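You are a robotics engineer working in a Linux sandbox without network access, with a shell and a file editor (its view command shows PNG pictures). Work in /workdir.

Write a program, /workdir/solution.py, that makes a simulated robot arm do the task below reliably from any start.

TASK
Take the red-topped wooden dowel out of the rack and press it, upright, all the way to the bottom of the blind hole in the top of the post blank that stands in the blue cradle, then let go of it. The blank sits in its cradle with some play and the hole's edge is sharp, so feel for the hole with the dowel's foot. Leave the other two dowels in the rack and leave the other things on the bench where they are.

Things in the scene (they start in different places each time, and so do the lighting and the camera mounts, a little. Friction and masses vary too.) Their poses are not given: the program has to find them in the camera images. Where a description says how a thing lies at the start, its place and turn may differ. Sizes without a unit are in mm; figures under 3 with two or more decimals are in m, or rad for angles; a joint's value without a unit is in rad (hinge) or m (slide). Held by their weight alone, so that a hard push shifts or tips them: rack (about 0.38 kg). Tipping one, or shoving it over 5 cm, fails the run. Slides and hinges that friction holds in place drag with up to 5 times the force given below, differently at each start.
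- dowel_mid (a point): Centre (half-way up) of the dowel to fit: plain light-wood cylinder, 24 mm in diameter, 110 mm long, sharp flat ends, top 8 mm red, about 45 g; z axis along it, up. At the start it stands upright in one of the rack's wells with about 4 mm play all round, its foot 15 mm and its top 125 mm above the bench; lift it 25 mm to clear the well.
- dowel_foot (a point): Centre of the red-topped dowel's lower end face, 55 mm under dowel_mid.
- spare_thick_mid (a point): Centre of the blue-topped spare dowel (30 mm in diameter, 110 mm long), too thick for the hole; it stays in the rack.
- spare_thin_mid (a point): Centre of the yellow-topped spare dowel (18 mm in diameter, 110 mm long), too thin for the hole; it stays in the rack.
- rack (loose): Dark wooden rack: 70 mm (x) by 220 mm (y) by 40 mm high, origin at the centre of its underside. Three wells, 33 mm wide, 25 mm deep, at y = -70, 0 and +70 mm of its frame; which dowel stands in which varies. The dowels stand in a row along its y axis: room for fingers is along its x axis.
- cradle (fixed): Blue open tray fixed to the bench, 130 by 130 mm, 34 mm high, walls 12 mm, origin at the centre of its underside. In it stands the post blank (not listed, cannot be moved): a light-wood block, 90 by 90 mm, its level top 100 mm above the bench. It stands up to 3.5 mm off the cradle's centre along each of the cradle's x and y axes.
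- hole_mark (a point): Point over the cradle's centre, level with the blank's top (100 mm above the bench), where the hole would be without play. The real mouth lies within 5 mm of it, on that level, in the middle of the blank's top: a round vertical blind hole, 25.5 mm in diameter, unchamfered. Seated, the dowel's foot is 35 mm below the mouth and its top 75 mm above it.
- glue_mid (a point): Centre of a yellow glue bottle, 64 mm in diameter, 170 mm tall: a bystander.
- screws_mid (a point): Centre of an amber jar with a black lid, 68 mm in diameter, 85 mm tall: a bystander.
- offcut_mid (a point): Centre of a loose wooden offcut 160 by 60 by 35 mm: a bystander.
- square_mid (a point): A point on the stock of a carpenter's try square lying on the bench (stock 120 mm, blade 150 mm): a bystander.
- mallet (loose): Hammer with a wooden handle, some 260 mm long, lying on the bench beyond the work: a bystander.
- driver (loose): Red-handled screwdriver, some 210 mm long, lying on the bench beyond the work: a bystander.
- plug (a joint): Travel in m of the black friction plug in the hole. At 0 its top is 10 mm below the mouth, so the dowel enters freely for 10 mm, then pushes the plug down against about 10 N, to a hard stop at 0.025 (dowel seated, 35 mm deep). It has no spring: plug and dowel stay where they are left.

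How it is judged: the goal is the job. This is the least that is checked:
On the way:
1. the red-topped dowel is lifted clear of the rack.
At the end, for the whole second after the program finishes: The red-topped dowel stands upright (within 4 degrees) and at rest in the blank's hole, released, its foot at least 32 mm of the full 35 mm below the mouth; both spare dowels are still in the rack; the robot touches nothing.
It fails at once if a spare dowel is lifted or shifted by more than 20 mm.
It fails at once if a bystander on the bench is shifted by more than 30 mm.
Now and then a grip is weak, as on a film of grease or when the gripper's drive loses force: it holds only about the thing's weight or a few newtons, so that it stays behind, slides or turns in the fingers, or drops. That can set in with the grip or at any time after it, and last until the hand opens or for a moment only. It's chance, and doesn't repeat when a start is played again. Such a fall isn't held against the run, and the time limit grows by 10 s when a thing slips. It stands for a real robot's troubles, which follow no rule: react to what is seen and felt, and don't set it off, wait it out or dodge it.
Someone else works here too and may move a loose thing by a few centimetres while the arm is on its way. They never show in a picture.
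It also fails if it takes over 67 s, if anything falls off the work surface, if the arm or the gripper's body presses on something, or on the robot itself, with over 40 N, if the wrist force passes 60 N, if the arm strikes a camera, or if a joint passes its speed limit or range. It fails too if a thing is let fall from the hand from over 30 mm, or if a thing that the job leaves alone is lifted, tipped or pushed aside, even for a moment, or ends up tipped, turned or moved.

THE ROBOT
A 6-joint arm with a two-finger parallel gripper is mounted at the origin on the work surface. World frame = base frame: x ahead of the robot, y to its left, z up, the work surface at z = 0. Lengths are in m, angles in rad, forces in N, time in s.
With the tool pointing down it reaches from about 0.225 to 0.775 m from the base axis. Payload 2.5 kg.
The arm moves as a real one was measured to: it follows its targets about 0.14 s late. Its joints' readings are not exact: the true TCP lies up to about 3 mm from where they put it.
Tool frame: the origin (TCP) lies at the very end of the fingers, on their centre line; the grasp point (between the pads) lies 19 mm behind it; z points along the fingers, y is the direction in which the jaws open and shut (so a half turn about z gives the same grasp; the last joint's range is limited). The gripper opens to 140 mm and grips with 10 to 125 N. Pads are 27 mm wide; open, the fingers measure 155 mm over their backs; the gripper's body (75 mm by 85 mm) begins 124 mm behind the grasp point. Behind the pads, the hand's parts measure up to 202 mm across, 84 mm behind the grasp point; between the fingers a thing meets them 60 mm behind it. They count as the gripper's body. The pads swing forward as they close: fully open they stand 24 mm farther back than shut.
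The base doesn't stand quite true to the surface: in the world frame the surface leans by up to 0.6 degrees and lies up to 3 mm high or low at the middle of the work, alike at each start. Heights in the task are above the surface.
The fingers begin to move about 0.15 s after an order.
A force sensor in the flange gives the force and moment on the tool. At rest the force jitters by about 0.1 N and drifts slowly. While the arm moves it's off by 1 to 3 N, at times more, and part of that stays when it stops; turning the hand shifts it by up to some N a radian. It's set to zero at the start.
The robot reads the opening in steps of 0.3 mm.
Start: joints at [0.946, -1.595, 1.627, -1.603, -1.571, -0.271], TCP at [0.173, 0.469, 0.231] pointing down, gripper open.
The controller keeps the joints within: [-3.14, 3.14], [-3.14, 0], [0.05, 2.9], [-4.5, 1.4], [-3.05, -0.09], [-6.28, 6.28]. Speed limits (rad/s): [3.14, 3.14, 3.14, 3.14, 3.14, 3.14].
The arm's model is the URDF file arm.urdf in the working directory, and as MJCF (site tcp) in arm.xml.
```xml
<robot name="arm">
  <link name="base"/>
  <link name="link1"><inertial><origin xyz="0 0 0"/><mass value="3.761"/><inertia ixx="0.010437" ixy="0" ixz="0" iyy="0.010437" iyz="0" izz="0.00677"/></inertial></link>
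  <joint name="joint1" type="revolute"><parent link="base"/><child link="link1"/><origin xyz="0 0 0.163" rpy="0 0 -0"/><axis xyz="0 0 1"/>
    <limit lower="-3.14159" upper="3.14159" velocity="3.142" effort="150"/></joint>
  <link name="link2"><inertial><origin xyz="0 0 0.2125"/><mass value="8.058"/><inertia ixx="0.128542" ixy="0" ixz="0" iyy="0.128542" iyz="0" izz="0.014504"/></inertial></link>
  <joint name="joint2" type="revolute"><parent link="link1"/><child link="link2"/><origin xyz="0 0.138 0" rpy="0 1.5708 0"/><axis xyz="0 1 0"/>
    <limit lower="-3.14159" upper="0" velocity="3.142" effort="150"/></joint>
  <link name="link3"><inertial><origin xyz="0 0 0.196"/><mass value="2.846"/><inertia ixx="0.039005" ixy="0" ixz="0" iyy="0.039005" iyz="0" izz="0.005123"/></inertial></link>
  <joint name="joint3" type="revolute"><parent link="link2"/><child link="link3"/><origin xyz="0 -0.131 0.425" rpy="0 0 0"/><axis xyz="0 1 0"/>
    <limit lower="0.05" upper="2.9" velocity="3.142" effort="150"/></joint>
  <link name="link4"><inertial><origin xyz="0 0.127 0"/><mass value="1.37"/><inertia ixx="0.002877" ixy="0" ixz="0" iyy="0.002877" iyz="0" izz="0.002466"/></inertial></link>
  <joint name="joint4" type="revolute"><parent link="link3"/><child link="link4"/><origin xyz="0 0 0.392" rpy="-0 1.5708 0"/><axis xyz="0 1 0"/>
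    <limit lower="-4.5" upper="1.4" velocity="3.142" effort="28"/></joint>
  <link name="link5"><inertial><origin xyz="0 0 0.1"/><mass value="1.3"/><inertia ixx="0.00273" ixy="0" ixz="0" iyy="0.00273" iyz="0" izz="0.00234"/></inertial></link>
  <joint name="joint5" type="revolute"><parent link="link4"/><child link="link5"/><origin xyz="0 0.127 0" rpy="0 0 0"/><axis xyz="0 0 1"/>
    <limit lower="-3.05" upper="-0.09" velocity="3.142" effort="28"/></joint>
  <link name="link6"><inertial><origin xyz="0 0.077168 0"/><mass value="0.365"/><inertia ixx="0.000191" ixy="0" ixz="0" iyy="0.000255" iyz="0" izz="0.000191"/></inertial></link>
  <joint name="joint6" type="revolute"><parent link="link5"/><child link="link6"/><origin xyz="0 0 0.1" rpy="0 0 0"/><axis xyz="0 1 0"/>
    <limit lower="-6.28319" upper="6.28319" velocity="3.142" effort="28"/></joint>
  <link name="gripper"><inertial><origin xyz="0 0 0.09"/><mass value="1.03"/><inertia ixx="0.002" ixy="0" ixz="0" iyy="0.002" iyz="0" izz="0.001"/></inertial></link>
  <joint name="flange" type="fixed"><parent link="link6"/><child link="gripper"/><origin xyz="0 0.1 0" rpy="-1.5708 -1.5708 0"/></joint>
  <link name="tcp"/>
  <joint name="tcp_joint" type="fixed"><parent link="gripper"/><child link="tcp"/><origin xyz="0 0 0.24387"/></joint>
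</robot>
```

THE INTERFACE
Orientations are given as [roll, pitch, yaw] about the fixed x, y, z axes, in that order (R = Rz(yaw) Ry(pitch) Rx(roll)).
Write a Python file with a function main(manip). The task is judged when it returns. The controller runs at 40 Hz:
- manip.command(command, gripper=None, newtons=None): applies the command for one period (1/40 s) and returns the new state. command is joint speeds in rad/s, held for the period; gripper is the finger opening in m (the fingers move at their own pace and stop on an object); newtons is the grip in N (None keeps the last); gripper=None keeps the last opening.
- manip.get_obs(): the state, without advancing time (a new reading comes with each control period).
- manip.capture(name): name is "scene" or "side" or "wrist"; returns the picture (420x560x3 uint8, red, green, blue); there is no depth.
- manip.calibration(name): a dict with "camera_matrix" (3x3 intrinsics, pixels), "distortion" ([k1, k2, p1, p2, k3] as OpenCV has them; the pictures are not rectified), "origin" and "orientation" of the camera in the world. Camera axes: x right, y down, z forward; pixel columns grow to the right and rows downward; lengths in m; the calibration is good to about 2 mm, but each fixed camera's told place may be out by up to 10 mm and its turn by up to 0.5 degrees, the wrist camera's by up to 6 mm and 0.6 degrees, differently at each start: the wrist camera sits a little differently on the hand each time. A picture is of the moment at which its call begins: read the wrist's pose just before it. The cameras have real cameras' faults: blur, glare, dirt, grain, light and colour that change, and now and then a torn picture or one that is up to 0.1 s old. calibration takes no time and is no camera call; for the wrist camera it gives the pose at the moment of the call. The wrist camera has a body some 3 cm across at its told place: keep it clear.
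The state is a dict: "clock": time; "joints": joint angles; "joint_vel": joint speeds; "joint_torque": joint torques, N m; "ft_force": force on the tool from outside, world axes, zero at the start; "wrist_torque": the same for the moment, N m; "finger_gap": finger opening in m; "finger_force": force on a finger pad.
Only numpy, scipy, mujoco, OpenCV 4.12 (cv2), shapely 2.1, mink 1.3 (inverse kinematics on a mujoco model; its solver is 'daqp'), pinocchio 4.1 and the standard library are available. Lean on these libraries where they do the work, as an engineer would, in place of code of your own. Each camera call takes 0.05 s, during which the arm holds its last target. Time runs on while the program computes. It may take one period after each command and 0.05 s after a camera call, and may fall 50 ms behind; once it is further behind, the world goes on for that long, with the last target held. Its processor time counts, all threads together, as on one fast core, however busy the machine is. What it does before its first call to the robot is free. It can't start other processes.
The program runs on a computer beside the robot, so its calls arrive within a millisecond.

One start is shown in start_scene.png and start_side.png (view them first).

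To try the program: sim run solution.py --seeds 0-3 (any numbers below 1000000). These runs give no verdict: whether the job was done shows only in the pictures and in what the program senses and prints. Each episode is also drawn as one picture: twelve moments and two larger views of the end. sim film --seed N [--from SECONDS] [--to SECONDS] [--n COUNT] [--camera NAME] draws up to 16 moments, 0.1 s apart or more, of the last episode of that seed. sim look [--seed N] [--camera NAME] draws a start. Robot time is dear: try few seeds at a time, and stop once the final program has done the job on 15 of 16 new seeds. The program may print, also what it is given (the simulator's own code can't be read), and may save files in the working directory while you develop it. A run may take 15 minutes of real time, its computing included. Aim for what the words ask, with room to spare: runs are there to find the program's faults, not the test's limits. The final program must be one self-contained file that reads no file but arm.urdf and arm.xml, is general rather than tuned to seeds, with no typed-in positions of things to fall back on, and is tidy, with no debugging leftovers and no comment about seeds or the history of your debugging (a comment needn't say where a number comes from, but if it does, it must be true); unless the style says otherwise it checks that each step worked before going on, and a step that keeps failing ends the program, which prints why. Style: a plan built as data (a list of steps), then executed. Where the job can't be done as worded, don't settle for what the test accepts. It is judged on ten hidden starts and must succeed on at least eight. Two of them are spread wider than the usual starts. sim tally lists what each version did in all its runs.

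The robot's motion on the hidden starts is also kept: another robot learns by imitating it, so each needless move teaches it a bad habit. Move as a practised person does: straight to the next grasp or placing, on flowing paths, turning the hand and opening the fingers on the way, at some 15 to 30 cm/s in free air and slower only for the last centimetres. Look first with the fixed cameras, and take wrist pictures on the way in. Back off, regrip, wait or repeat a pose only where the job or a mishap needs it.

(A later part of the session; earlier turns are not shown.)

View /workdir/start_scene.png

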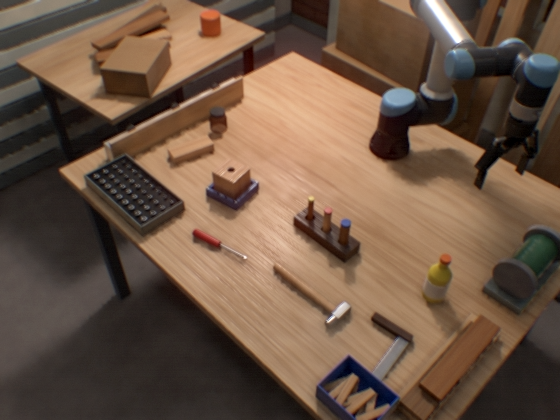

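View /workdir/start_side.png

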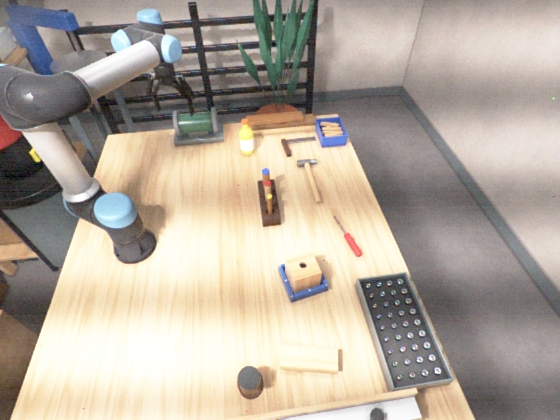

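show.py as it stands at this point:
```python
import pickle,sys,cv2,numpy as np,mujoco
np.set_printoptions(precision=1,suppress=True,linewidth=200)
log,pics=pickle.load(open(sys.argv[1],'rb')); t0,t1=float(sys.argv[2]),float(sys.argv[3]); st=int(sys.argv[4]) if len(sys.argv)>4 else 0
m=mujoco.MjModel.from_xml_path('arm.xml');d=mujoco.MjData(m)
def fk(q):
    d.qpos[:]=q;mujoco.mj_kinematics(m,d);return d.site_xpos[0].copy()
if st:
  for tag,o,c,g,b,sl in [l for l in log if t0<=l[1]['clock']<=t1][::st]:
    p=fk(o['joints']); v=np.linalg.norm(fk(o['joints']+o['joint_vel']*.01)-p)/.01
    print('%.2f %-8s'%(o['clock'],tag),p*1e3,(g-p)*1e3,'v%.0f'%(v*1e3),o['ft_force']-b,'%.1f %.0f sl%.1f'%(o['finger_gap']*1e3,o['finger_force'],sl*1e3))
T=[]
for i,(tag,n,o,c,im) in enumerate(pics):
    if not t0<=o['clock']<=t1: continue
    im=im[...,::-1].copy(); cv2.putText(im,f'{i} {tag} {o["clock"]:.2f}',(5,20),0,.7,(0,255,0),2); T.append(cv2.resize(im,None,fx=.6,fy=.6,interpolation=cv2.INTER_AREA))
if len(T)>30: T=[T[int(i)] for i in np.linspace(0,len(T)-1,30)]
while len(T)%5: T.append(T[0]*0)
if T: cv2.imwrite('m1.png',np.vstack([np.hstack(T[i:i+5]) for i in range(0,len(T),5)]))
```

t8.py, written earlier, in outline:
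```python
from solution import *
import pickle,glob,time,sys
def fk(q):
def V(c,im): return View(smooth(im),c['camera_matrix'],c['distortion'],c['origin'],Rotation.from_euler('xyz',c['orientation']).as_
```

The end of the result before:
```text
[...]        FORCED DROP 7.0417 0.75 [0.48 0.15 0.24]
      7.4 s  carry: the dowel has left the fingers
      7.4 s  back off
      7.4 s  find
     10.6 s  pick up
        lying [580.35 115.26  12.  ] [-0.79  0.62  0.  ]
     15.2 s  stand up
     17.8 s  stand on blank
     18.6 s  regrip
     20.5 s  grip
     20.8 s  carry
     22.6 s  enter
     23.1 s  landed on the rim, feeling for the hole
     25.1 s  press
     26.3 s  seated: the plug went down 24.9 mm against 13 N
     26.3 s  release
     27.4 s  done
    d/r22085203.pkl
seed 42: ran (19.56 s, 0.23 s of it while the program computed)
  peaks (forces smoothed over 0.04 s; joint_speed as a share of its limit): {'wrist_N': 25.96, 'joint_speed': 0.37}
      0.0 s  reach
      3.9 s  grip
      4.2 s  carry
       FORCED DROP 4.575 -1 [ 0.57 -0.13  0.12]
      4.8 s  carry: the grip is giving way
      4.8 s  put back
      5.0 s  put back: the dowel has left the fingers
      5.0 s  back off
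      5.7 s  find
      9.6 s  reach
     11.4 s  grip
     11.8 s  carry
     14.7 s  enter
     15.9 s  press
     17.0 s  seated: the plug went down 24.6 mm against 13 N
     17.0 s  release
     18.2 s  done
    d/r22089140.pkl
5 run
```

```bash
cd /workdir; md5sum solution.py; sim run solution.py --seeds 5000-5015 > final.txt; grep -v -E 'printed|s  (survey|reach|grip|carry|enter|press|release|inspect)$' final.txt | sed 's/(forces.*limit)//'
```

```text
a3670346be00f011490fafef8cbd8515  solution.py
seed 5000: ran (11.48 s, 0.36 s of it while the program computed)
  peaks : {'wrist_N': 26.15, 'joint_speed': 0.23}
      9.0 s  seated: the plug went down 24.9 mm against 13 N
     10.1 s  done
seed 5001: ran (11.54 s, 0.34 s of it while the program computed)
  peaks : {'wrist_N': 24.8, 'joint_speed': 0.22}
      9.0 s  seated: the plug went down 25.1 mm against 13 N
     10.2 s  done
seed 5002: ran (13.64 s, 0.42 s of it while the program computed)
  peaks : {'wrist_N': 24.49, 'joint_speed': 0.33}
     11.1 s  seated: the plug went down 24.6 mm against 13 N
     12.3 s  done
seed 5003: ran (15.08 s, 0.41 s of it while the program computed)
  peaks : {'wrist_N': 27.58, 'joint_speed': 0.32}
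      9.9 s  landed on the rim, feeling for the hole
     12.6 s  seated: the plug went down 25.0 mm against 12 N
     13.7 s  done
seed 5004: ran (11.27 s, 0.07 s of it while the program computed)
  peaks : {'wrist_N': 27.43, 'joint_speed': 0.36}
      8.8 s  seated: the plug went down 25.2 mm against 13 N
      9.9 s  done
seed 5005: ran (13.38 s, 0.06 s of it while the program computed)
  peaks : {'wrist_N': 45.25, 'joint_speed': 0.33}
     10.9 s  seated: the plug went down 34.9 mm against 10 N
     12.0 s  done
seed 5006: ran (13.32 s, 0.15 s of it while the program computed)
  peaks : {'wrist_N': 24.28, 'joint_speed': 0.25}
      8.7 s  landed on the rim, feeling for the hole
     10.8 s  seated: the plug went down 25.5 mm against 13 N
     12.0 s  done
seed 5007: ran (12.72 s, 0.29 s of it while the program computed)
  peaks : {'wrist_N': 26.83, 'joint_speed': 0.25}
     10.2 s  seated: the plug went down 25.0 mm against 12 N
     11.4 s  done
seed 5008: ran (12.45 s)
  peaks : {'wrist_N': 26.45, 'joint_speed': 0.33}
      9.9 s  seated: the plug went down 25.2 mm against 13 N
     11.1 s  done
seed 5009: ran (14.12 s, 0.07 s of it while the program computed)
  peaks : {'wrist_N': 25.27, 'joint_speed': 0.22}
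      3.8 s  carry: the grip is giving way
      3.8 s  put back
      5.0 s  regrip
     11.6 s  seated: the plug went down 24.9 mm against 12 N
     12.8 s  done
seed 5010: ran (14.57 s)
  peaks : {'wrist_N': 27.63, 'joint_speed': 0.32}
      3.8 s  carry: the grip is giving way
      3.8 s  put back
      6.0 s  regrip
     12.0 s  seated: the plug went down 24.9 mm against 13 N
     13.2 s  done
seed 5011: ran (12.88 s, 0.31 s of it while the program computed)
  peaks : {'wrist_N': 26.11, 'joint_speed': 0.38}
     10.4 s  seated: the plug went down 25.1 mm against 12 N
     11.5 s  done
seed 5012: ran (11.47 s)
  peaks : {'wrist_N': 23.53, 'joint_speed': 0.26}
      8.9 s  seated: the plug went down 25.5 mm against 13 N
     10.1 s  done
seed 5013: ran (12.7 s, 0.07 s of it while the program computed)
  peaks : {'wrist_N': 25.38, 'joint_speed': 0.35}
     10.2 s  seated: the plug went down 24.9 mm against 13 N
     11.3 s  done
seed 5014: ran (12.62 s)
  peaks : {'wrist_N': 25.61, 'joint_speed': 0.24}
     10.1 s  seated: the plug went down 25.2 mm against 13 N
     11.3 s  done
seed 5015: ran (11.31 s, 0.16 s of it while the program computed)
  peaks : {'wrist_N': 22.9, 'joint_speed': 0.47}
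      8.8 s  seated: the plug went down 24.9 mm against 10 N
     10.0 s  done
seed 5000 drawn, picture: /workdir/pics/film_72_5000.png
seed 5001 drawn, picture: /workdir/pics/film_72_5001.png
seed 5002 drawn, picture: /workdir/pics/film_72_5002.png
seed 5003 drawn, picture: /workdir/pics/film_72_5003.png
seed 5004 drawn, picture: /workdir/pics/film_72_5004.png
seed 5005 drawn, picture: /workdir/pics/film_72_5005.png
seed 5006 drawn, picture: /workdir/pics/film_72_5006.png
seed 5007 drawn, picture: /workdir/pics/film_72_5007.png
seed 5008 drawn, picture: /workdir/pics/film_72_5008.png
seed 5009 drawn, picture: /workdir/pics/film_72_5009.png
seed 5010 drawn, picture: /workdir/pics/film_72_5010.png
seed 5011 drawn, picture: /workdir/pics/film_72_5011.png
seed 5012 drawn, picture: /workdir/pics/film_72_5012.png
seed 5013 drawn, picture: /workdir/pics/film_72_5013.png
seed 5014 drawn, picture: /workdir/pics/film_72_5014.png
seed 5015 drawn, picture: /workdir/pics/film_72_5015.png
16 run
```

```bash
cd /workdir; python - <<'E'
import cv2,numpy as np
T=[]
for s in range(5000,5016):
    im=cv2.imread(f'pics/film_72_{s}.png'); a=im[675:,:]; a=np.hstack([a[60:400,120:440],a[60:400,780:1060]]); a=cv2.resize(a,None,fx=.8,fy=.8,interpolation=cv2.INTER_AREA); cv2.putText(a,str(s),(5,20),0,.7,(0,255,0),2);T.append(a)
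cv2.imwrite('m2.png',np.vstack([np.hstack(T[i:i+4]) for i in range(0,16,4)]))
E
grep -A14 '^seed 5005: ran' final.txt; sim run trial.py --seeds 5005 | tee o.txt; python show.py $(grep -o 'd/r.*pkl' o.txt) 8 10.2 2
```

View /workdir/m2.png

```text
seed 5005: ran (13.38 s, 0.06 s of it while the program computed)
  peaks (forces smoothed over 0.04 s; joint_speed as a share of its limit): {'wrist_N': 45.25, 'joint_speed': 0.33}
  printed:
      0.0 s  survey
      0.0 s  reach
      3.9 s  grip
      4.3 s  carry
      7.9 s  enter
      8.7 s  press
     10.9 s  seated: the plug went down 34.9 mm against 10 N
     10.9 s  release
     12.0 s  inspect
     12.0 s  done
seed 5006: ran (13.32 s, 0.15 s of it while the program computed)
  peaks (forces smoothed over 0.04 s; joint_speed as a share of its limit): {'wrist_N': 24.28, 'joint_speed': 0.25}
seed 5005: ran (14.0 s)
  peaks (forces smoothed over 0.04 s; joint_speed as a share of its limit): {'wrist_N': 51.47, 'joint_speed': 0.33}
  printed:
      0.0 s  survey
      0.0 s  reach
        [ 467.9 -182.1  125. ] [533.6 322.2 100. ] [  82.06   15.88 -221.96]
      3.9 s  grip
        [ 466.65 -169.75  125.  ]
      4.2 s  carry
      7.8 s  enter
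       aim foot [-0.28 -0.12 67.21] cap [ -1.16   0.52 -42.79] hole [537.88 336.71 100.  ] [((-0.5, 1.4), 2.0), ((-0.1, 1.3), 1.4), ((-0.0, 0.3), 0.7), ((0.1, 0.2), 0.4), ((-0.0, -0.2), 0.4), ((-0.1, -0.8), 0.6)]
      8.7 s  press
       foot-aim (tool) [0.06 0.22 5.2 ]
     11.5 s  seated: the plug went down 34.8 mm against 12 N
     11.5 s  release
       foot-aim (tool) [-1.41 -0.51 39.82] [-3.09 -1.13 27.31]
     12.7 s  inspect
     12.7 s  done
    d/r22115647.pkl
seed 5005 drawn, picture: /workdir/pics/film_73_5005.png
1 run
8.00 enter    [538.  337.  175.2] [ 0.  -0.  -3.2] v25 [0.6 0.6 0.6] 21.8 58 sl2.6
8.05 enter    [538.  337.  173.9] [ 0.  -0.  -3.1] v24 [0.4 0.2 0.9] 21.8 58 sl2.6
8.10 enter    [538.  337.  172.7] [ 0.   0.  -2.3] v24 [-0.1 -0.1  0.6] 21.8 58 sl2.6
8.15 enter    [538.  337.  171.6] [ 0.   0.  -1.6] v16 [0.2 0.2 0.6] 21.8 58 sl2.6
8.20 enter    [538.  337.  170.9] [ 0.   0.  -1.6] v14 [0.3 0.6 0.6] 21.8 58 sl2.6
8.30 enter    [538.  337.  169.7] [ 0.   0.  -1.1] v11 [0.2 0.5 0.4] 21.8 58 sl2.7
8.35 enter    [538.  337.  169.2] [ 0.   0.  -1.8] v10 [0.2 0.4 0.7] 21.8 58 sl2.7
8.40 enter    [538.  337.  168.6] [-0.  -0.  -2.1] v14 [0.3 0.  0.8] 21.8 58 sl2.7
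8.45 enter    [538.  337.  167.8] [-0.  -0.  -2.1] v16 [0.3 0.6 0.5] 21.8 58 sl2.7
8.50 enter    [538. 337. 167.] [ 0.  -0.  -2.1] v17 [ 0.2 -0.1  0.9] 21.8 58 sl2.7
8.55 enter    [538.  337.  166.2] [ 0. -0. -2.] v17 [-0.1  0.   0.9] 21.8 58 sl2.7
8.60 enter    [538.  337.  165.4] [ 0.   0.  -2.2] v17 [0.3 0.1 0.6] 21.8 58 sl2.7
8.70 press    [538.4 337.1 164.8] [-0.4 -0.1 -3. ] v13 [-0.6 -0.5 14.4] 20.3 117 sl2.7
8.75 press    [538.7 337.2 164.6] [-0.8 -0.2 -3.8] v5 [-3.1 -2.2 22.7] 20.3 117 sl2.7
8.80 press    [538.9 337.2 164.4] [-1.  -0.3 -4. ] v4 [-5.4 -2.8 30.5] 20.3 118 sl2.7
8.85 press    [538.9 337.3 164.3] [-1.2 -0.4 -4. ] v2 [-6.7 -3.5 35.3] 20.3 119 sl2.7
8.95 press    [538.9 337.3 164.1] [-1.4 -0.5 -4.2] v1 [-7.6 -4.  38.6] 20.3 119 sl2.8
9.00 press    [538.9 337.2 164. ] [-1.6 -0.6 -4.5] v1 [-8.  -4.2 40.6] 20.3 119 sl2.8
9.05 press    [538.9 337.2 164. ] [-1.8 -0.7 -4.6] v1 [-7.9 -4.  43. ] 20.3 120 sl2.8
9.10 press    [538.8 337.2 163.9] [-1.9 -0.8 -4.7] v1 [-8.1 -3.7 44.4] 20.3 120 sl2.8
9.15 press    [538.7 337.1 163.8] [-2.1 -0.8 -4.8] v1 [-7.5 -3.6 45.3] 20.3 120 sl2.8
9.20 press    [538.7 337.  163.8] [-2.2 -0.8 -4.9] v1 [-7.  -3.4 45.8] 20.3 120 sl2.8
9.30 press    [538.5 336.9 163.7] [-2.2 -0.8 -5. ] v3 [-6.3 -3.  47.1] 20.3 120 sl2.8
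9.35 press    [538.5 336.9 163.7] [-2.3 -0.8 -5.2] v2 [-6.1 -3.4 47.7] 20.3 120 sl2.8
9.40 press    [538.4 336.8 163.6] [-2.4 -0.9 -5.3] v2 [-5.4 -3.4 48.5] 20.3 120 sl2.8
9.45 press    [538.4 336.8 163.6] [-2.5 -0.9 -5.3] v1 [-5.4 -3.2 49.2] 20.3 120 sl2.8
9.50 press    [538.3 336.7 163.5] [-2.6 -0.9 -5.4] v1 [-5.2 -3.3 49.8] 20.3 120 sl2.8
9.55 press    [538.3 336.7 163.5] [-2.7 -1.  -5.5] v2 [-4.4 -3.  50. ] 20.3 121 sl2.8
9.60 press    [538.2 336.6 163.4] [-2.7 -1.  -5.5] v2 [-4.3 -3.1 50.7] 20.3 121 sl2.8
9.70 press    [538.1 336.5 163.4] [-2.7 -1.  -5.6] v1 [-4.  -2.9 50.8] 20.3 121 sl2.7
9.75 press    [538.1 336.5 163.4] [-2.8 -1.  -5.6] v1 [-3.7 -2.7 51.2] 20.3 121 sl2.7
9.80 press    [538.  336.4 163.3] [-2.8 -1.  -5.7] v2 [-3.4 -2.7 51.8] 20.3 121 sl2.7
9.85 press    [538.  336.4 163.3] [-2.9 -1.  -5.7] v1 [-3.2 -2.8 52.1] 20.3 121 sl2.7
9.90 press    [538.  336.4 163.3] [-2.9 -1.  -5.7] v2 [-3.3 -2.5 52.4] 20.3 121 sl2.7
9.95 press    [537.8 336.3 163.1] [-2.8 -1.  -5.6] v13 [-1.3 -2.2 46.3] 20.3 120 sl2.7
10.05 press    [536.2 335.3 158.7] [-1.2 -0.  -2.2] v14 [6.8 0.8 2.1] 20.0 117 sl2.9
10.10 press    [536.2 335.2 158.1] [-1.1  0.  -3.1] v12 [6.5 0.7 2.9] 20.0 117 sl2.9
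10.15 press    [536.3 335.2 157.3] [-1.   0.  -3.9] v20 [6.6 0.7 2.8] 20.0 117 sl2.9
10.20 press    [536.3 335.2 156.2] [-0.8  0.1 -4.2] v24 [6.3 0.7 2.1] 20.0 117 sl2.9
```

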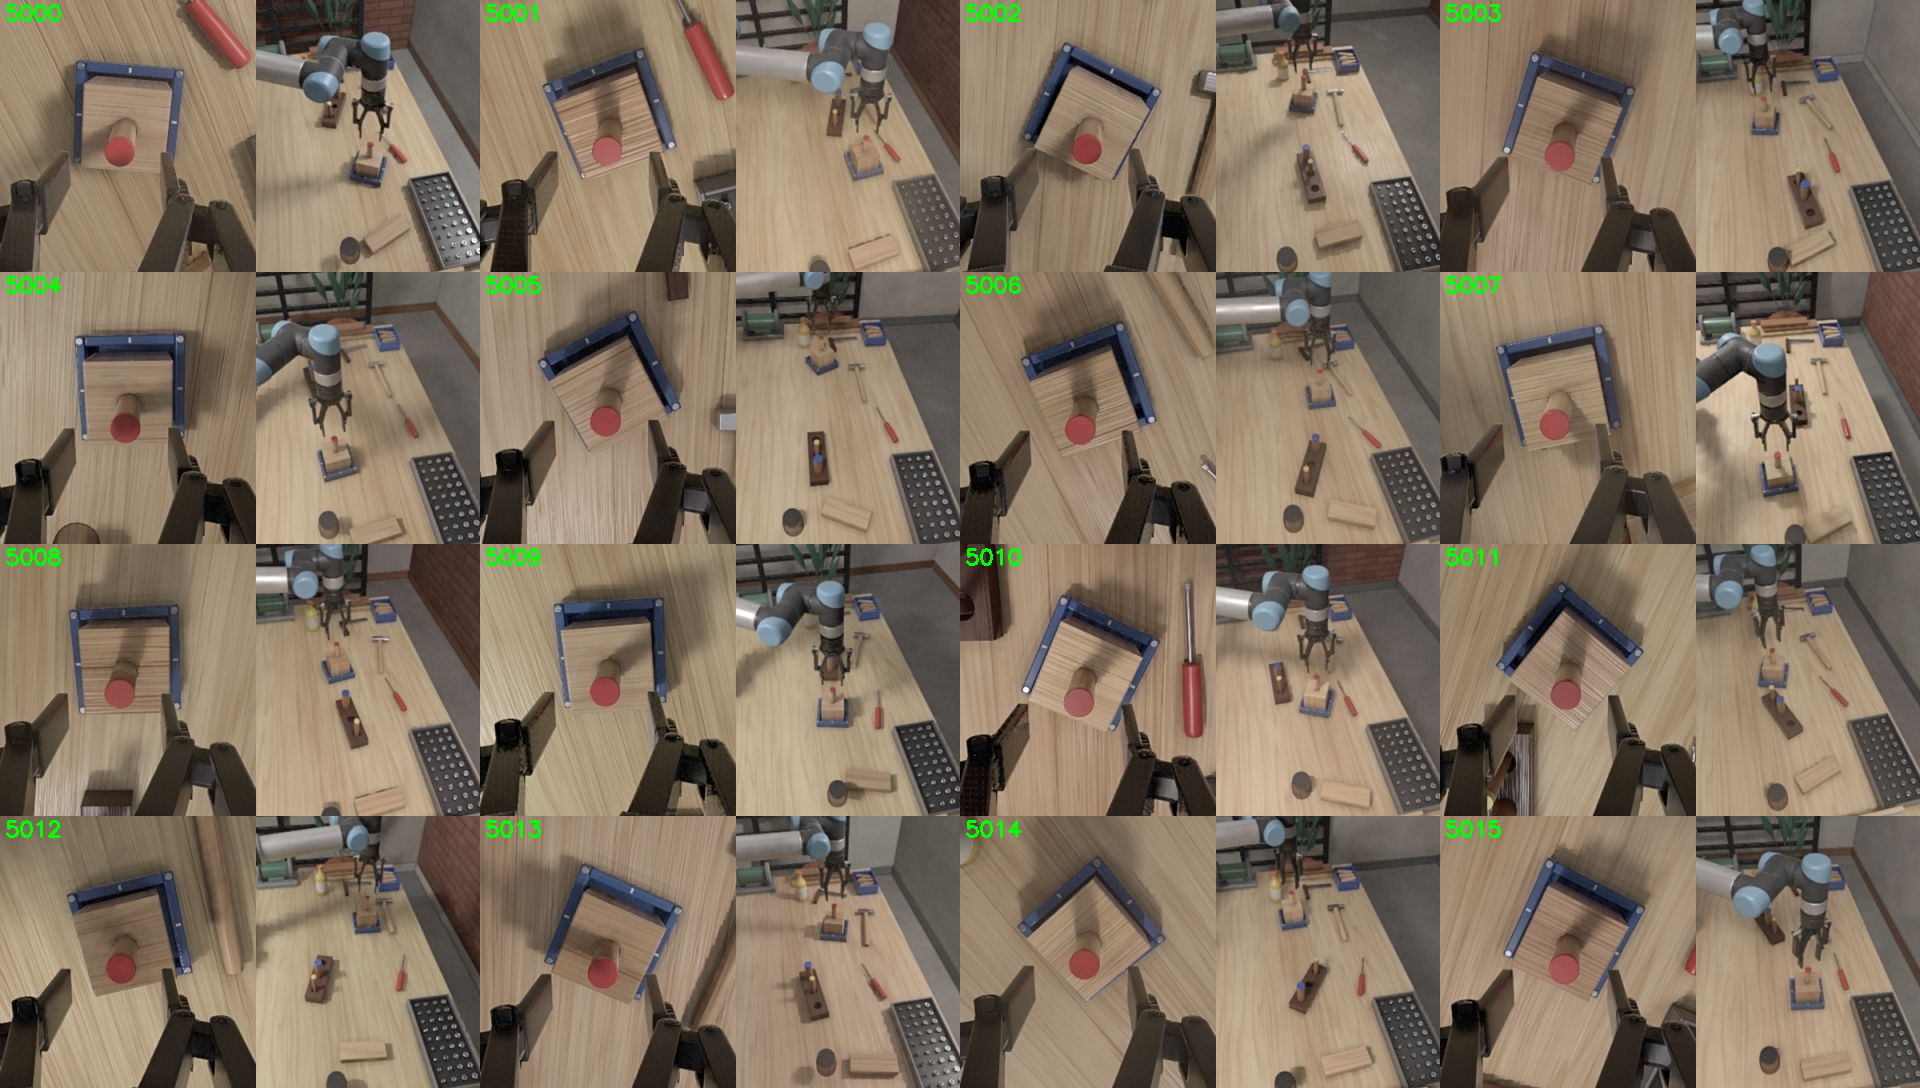

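```bash
cd /workdir; cat > t10.py <<'E'
from t8 import *
T=[]
for f in sorted(glob.glob('d/r*.pkl'))[-42:]:
    log,pics=pickle.load(open(f,'rb'))
    p,R=fk(pics[0][2]['joints']); v=V(*pics[0][3:]); mt=fit_mount(v.posed(R.T@(v.origin-p),R.T@v.rotation)); out=[]
    for tag,n,o,c,im in pics:
        if tag in('grip','carry') and len(out)<8 and o['finger_gap']<.0225:
            h=V(c,im).posed(mt.origin,mt.rotation); q,s=find_cap(h,grid(-.043*Z,(X,Y),(.008,.005),.001),(X,Y),True); out.append('%s%.1f(%.1f)'%(tag[0],q[0]*1e3,s))
            if '22115647' in f: T.append(np.vstack([im[170:340,190:310,::-1],cv2.cvtColor((redness(*linear_colours(h.image))*420).astype('u1')[170:340,190:310],cv2.COLOR_GRAY2BGR)]))
    print(f,*out)
cv2.imwrite('m1.png',cv2.resize(np.hstack(T),None,fx=2,fy=2))
E
python t10.py
```

View /workdir/m1.png

```text
d/r21902521.pkl g0.0(1.0) c0.3(1.0) c0.6(1.0) c0.8(1.0) c0.5(1.0)
d/r21903778.pkl g0.6(1.0) g2.5(1.0) c2.5(1.0) c2.6(1.0) c2.5(1.0) c2.2(1.0) c2.2(1.0) c2.2(1.0)
d/r21903996.pkl g0.1(1.0) g3.3(1.0) c3.8(1.0) c3.8(1.0) c4.3(1.0) c4.0(1.0) c3.9(1.0) c3.9(1.0)
d/r21905001.pkl g0.7(1.0) g-0.6(1.0) g-0.4(1.0) c-0.1(1.0) c-0.2(1.0) c0.2(1.0) c0.3(1.0) c0.2(1.0)
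d/r21907397.pkl g1.1(1.0) c1.2(1.0) g1.1(1.0) c1.3(1.0) c1.8(1.0) c2.2(1.0) c1.7(1.0) c1.5(1.0)
d/r21908258.pkl g-0.6(1.0) g3.0(1.0) c3.2(1.0) c3.4(1.0) c3.6(1.0) c3.4(1.0) c3.5(1.0) c3.5(1.0)
d/r21949004.pkl g-0.0(1.0) c0.4(1.0) g-0.0(1.0) c0.2(1.0) c0.5(1.0) c0.7(1.0) c0.4(1.0) c0.5(1.0)
d/r21949020.pkl g1.0(1.0) c1.2(1.0) c1.6(1.0) c2.2(1.0) c1.5(1.0)
d/r21949411.pkl g-0.5(1.0) c-0.5(1.0) c-0.4(1.0) c-0.1(1.0)
d/r21953589.pkl g-1.8(1.0) c-1.7(1.0) c-2.0(1.0) c-1.9(1.0) c-1.9(1.0) c-1.9(1.0)
d/r21966031.pkl g-0.6(1.0) c-0.4(1.0) c-0.4(1.0) c-0.1(1.0)
d/r21968790.pkl g0.9(1.0) c0.9(1.0) c0.9(1.0) g0.9(1.0) c0.9(1.0) c1.1(1.0) c1.0(1.0) c1.0(1.0)
d/r21969365.pkl g1.3(1.0) c1.2(1.0) c1.7(1.0) c1.7(1.0) c1.6(1.0) c1.5(1.0) c1.6(1.0) c1.5(1.0)
d/r21969497.pkl g4.3(0.9) c4.3(0.9) c4.4(0.9) c4.2(0.9) c4.1(0.9) g1.8(1.0) c1.8(1.0) c1.8(1.0)
d/r21974490.pkl g0.1(1.0) c0.3(1.0) c0.8(1.0) c0.4(1.0) c0.6(1.0) c0.6(1.0) g3.4(1.0) c3.8(1.0)
d/r21977799.pkl g-4.6(0.0) g-5.0(0.0) c-4.9(0.0) c-4.5(0.0) c0.4(1.0)
d/r22002545.pkl g0.8(0.4) c0.4(1.0) c-4.5(0.0) c0.7(1.0) g1.7(1.0) g-0.1(1.0) c-0.2(1.0) c-0.2(1.0)
d/r22004214.pkl g-0.6(1.0) c-0.4(1.0) c-0.4(1.0) c-0.1(1.0) g-2.0(1.0) c-1.7(1.0) c-1.7(1.0) c-2.0(1.0)
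d/r22007781.pkl g4.3(0.9) c4.3(0.9) c4.3(0.9) c4.2(0.9) g6.2(1.0) c6.2(1.0) c6.2(1.0) c6.3(1.0)
d/r22023531.pkl g0.1(1.0) c-0.1(1.0) c-0.1(1.0) c0.3(1.0) c0.1(1.0) c-0.2(1.0) c-0.2(1.0) c0.1(1.0)
d/r22031662.pkl g-0.1(1.0) c0.3(1.0) c0.4(1.0) c0.8(1.0) c0.5(1.0) c0.5(1.0) c0.5(1.0) c0.5(1.0)
d/r22036364.pkl g-0.5(1.0) c-0.1(1.0) c0.2(1.0) c0.3(1.0) c-0.0(1.0) c-0.1(1.0) c0.1(1.0) c0.1(1.0)
d/r22038917.pkl g0.3(1.0) g0.6(1.0) c0.3(1.0) c0.3(1.0) c0.1(1.0) c0.3(0.9) c0.4(0.9) c0.4(1.0)
d/r22046224.pkl g0.0(1.0) c-0.0(1.0) c0.1(1.0) c0.3(1.0) c0.3(1.0) c-0.2(1.0) c-0.1(1.0) c-0.0(1.0)
d/r22046941.pkl g-0.5(1.0) c-0.2(1.0) c-0.2(1.0) c-0.0(1.0) c-0.1(1.0) c-0.1(1.0) c-0.1(1.0) c-0.1(1.0)
d/r22046986.pkl g0.5(1.0) c0.5(1.0) c0.5(1.0) c0.4(1.0) c0.3(1.0) c0.5(1.0) c0.5(1.0) c0.6(1.0)
d/r22049638.pkl g0.4(1.0) g-0.3(1.0) c-0.2(1.0) c-0.2(1.0) c0.4(1.0) c0.0(1.0) c-0.0(1.0) c-0.2(1.0)
d/r22050162.pkl g0.7(0.8) c0.4(0.9) c-0.1(1.0) c0.3(1.0) c0.2(0.9) c-0.1(0.9) c-0.0(0.9) c0.1(0.9)
d/r22051115.pkl g0.1(1.0) c0.1(1.0) c0.3(1.0) c1.4(1.0) c1.8(1.0) c0.7(1.0) c0.5(1.0) c0.3(1.0)
d/r22051604.pkl g0.4(1.0) c0.3(1.0) c0.3(1.0) c0.1(1.0) c-0.1(1.0) c-0.1(1.0) c-0.1(1.0) c-0.1(1.0)
d/r22052780.pkl g0.1(1.0) c0.3(1.0) c0.4(1.0) c0.7(1.0) c0.5(1.0) c0.6(1.0) c0.6(1.0) c0.6(1.0)
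d/r22062369.pkl g0.5(1.0) c0.0(1.0) c0.2(1.0) c0.4(1.0) c0.7(1.0) c0.6(1.0) c0.6(1.0) c0.4(1.0)
d/r22062428.pkl g-0.1(1.0) c0.5(0.9) c0.8(0.9) c1.3(1.0) c0.7(1.0) c0.5(1.0) c0.4(1.0) c0.4(1.0)
d/r22062437.pkl g0.1(1.0) c0.7(1.0) c0.7(1.0) c0.2(1.0) c0.2(1.0) c0.1(1.0) c-0.0(1.0) c0.2(1.0)
d/r22066248.pkl g-1.0(1.0) c-0.5(1.0) c-0.3(1.0) c0.5(1.0) c0.3(1.0) c0.3(1.0) c0.3(1.0) c0.4(1.0)
d/r22077147.pkl g0.5(1.0) c0.8(1.0) c0.7(1.0) c0.7(1.0) c0.6(1.0) c0.5(1.0) c0.5(1.0) g-0.1(0.9)
d/r22084063.pkl g0.6(1.0) c0.9(1.0) c1.3(1.0) c1.5(1.0) g-0.1(1.0) c0.2(1.0) c0.2(1.0) c0.1(1.0)
d/r22084471.pkl g0.6(1.0) c0.9(1.0) c1.4(1.0) c1.4(1.0) c1.2(1.0) g0.3(1.0) c0.3(1.0) c0.3(1.0)
d/r22085203.pkl g-0.6(1.0) c-0.1(1.0) c-0.1(1.0) c0.5(1.0) c-0.4(1.0) c-0.1(1.0) c0.1(1.0) c0.3(1.0)
d/r22086154.pkl g-0.6(1.0) c-0.2(1.0) c-0.4(1.0) c-0.3(1.0) c-0.3(1.0) c-0.4(1.0) c-0.2(1.0) c-0.3(1.0)
d/r22089140.pkl g-0.4(1.0) c-0.3(1.0) g-0.5(1.0) c-0.4(1.0) c-0.4(1.0) c-0.4(1.0) c-0.5(1.0) c-0.7(1.0)
d/r22115647.pkl g-1.1(1.0) c-0.9(1.0) c-0.4(1.0) c0.0(1.0) c-0.4(1.0) c-2.7(0.0) c-0.1(1.0) c0.0(1.0)
```

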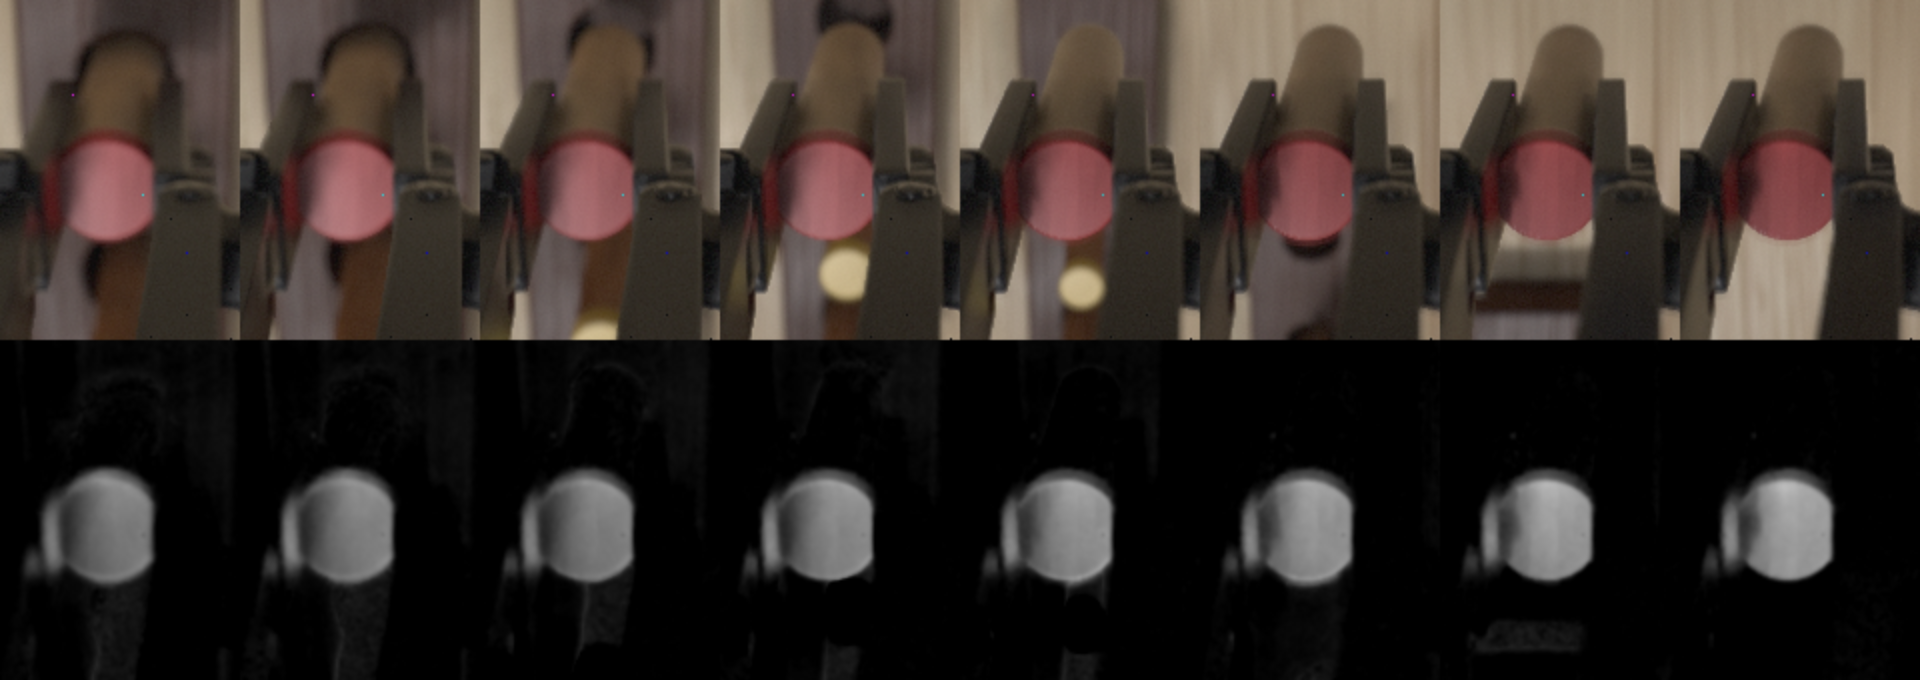

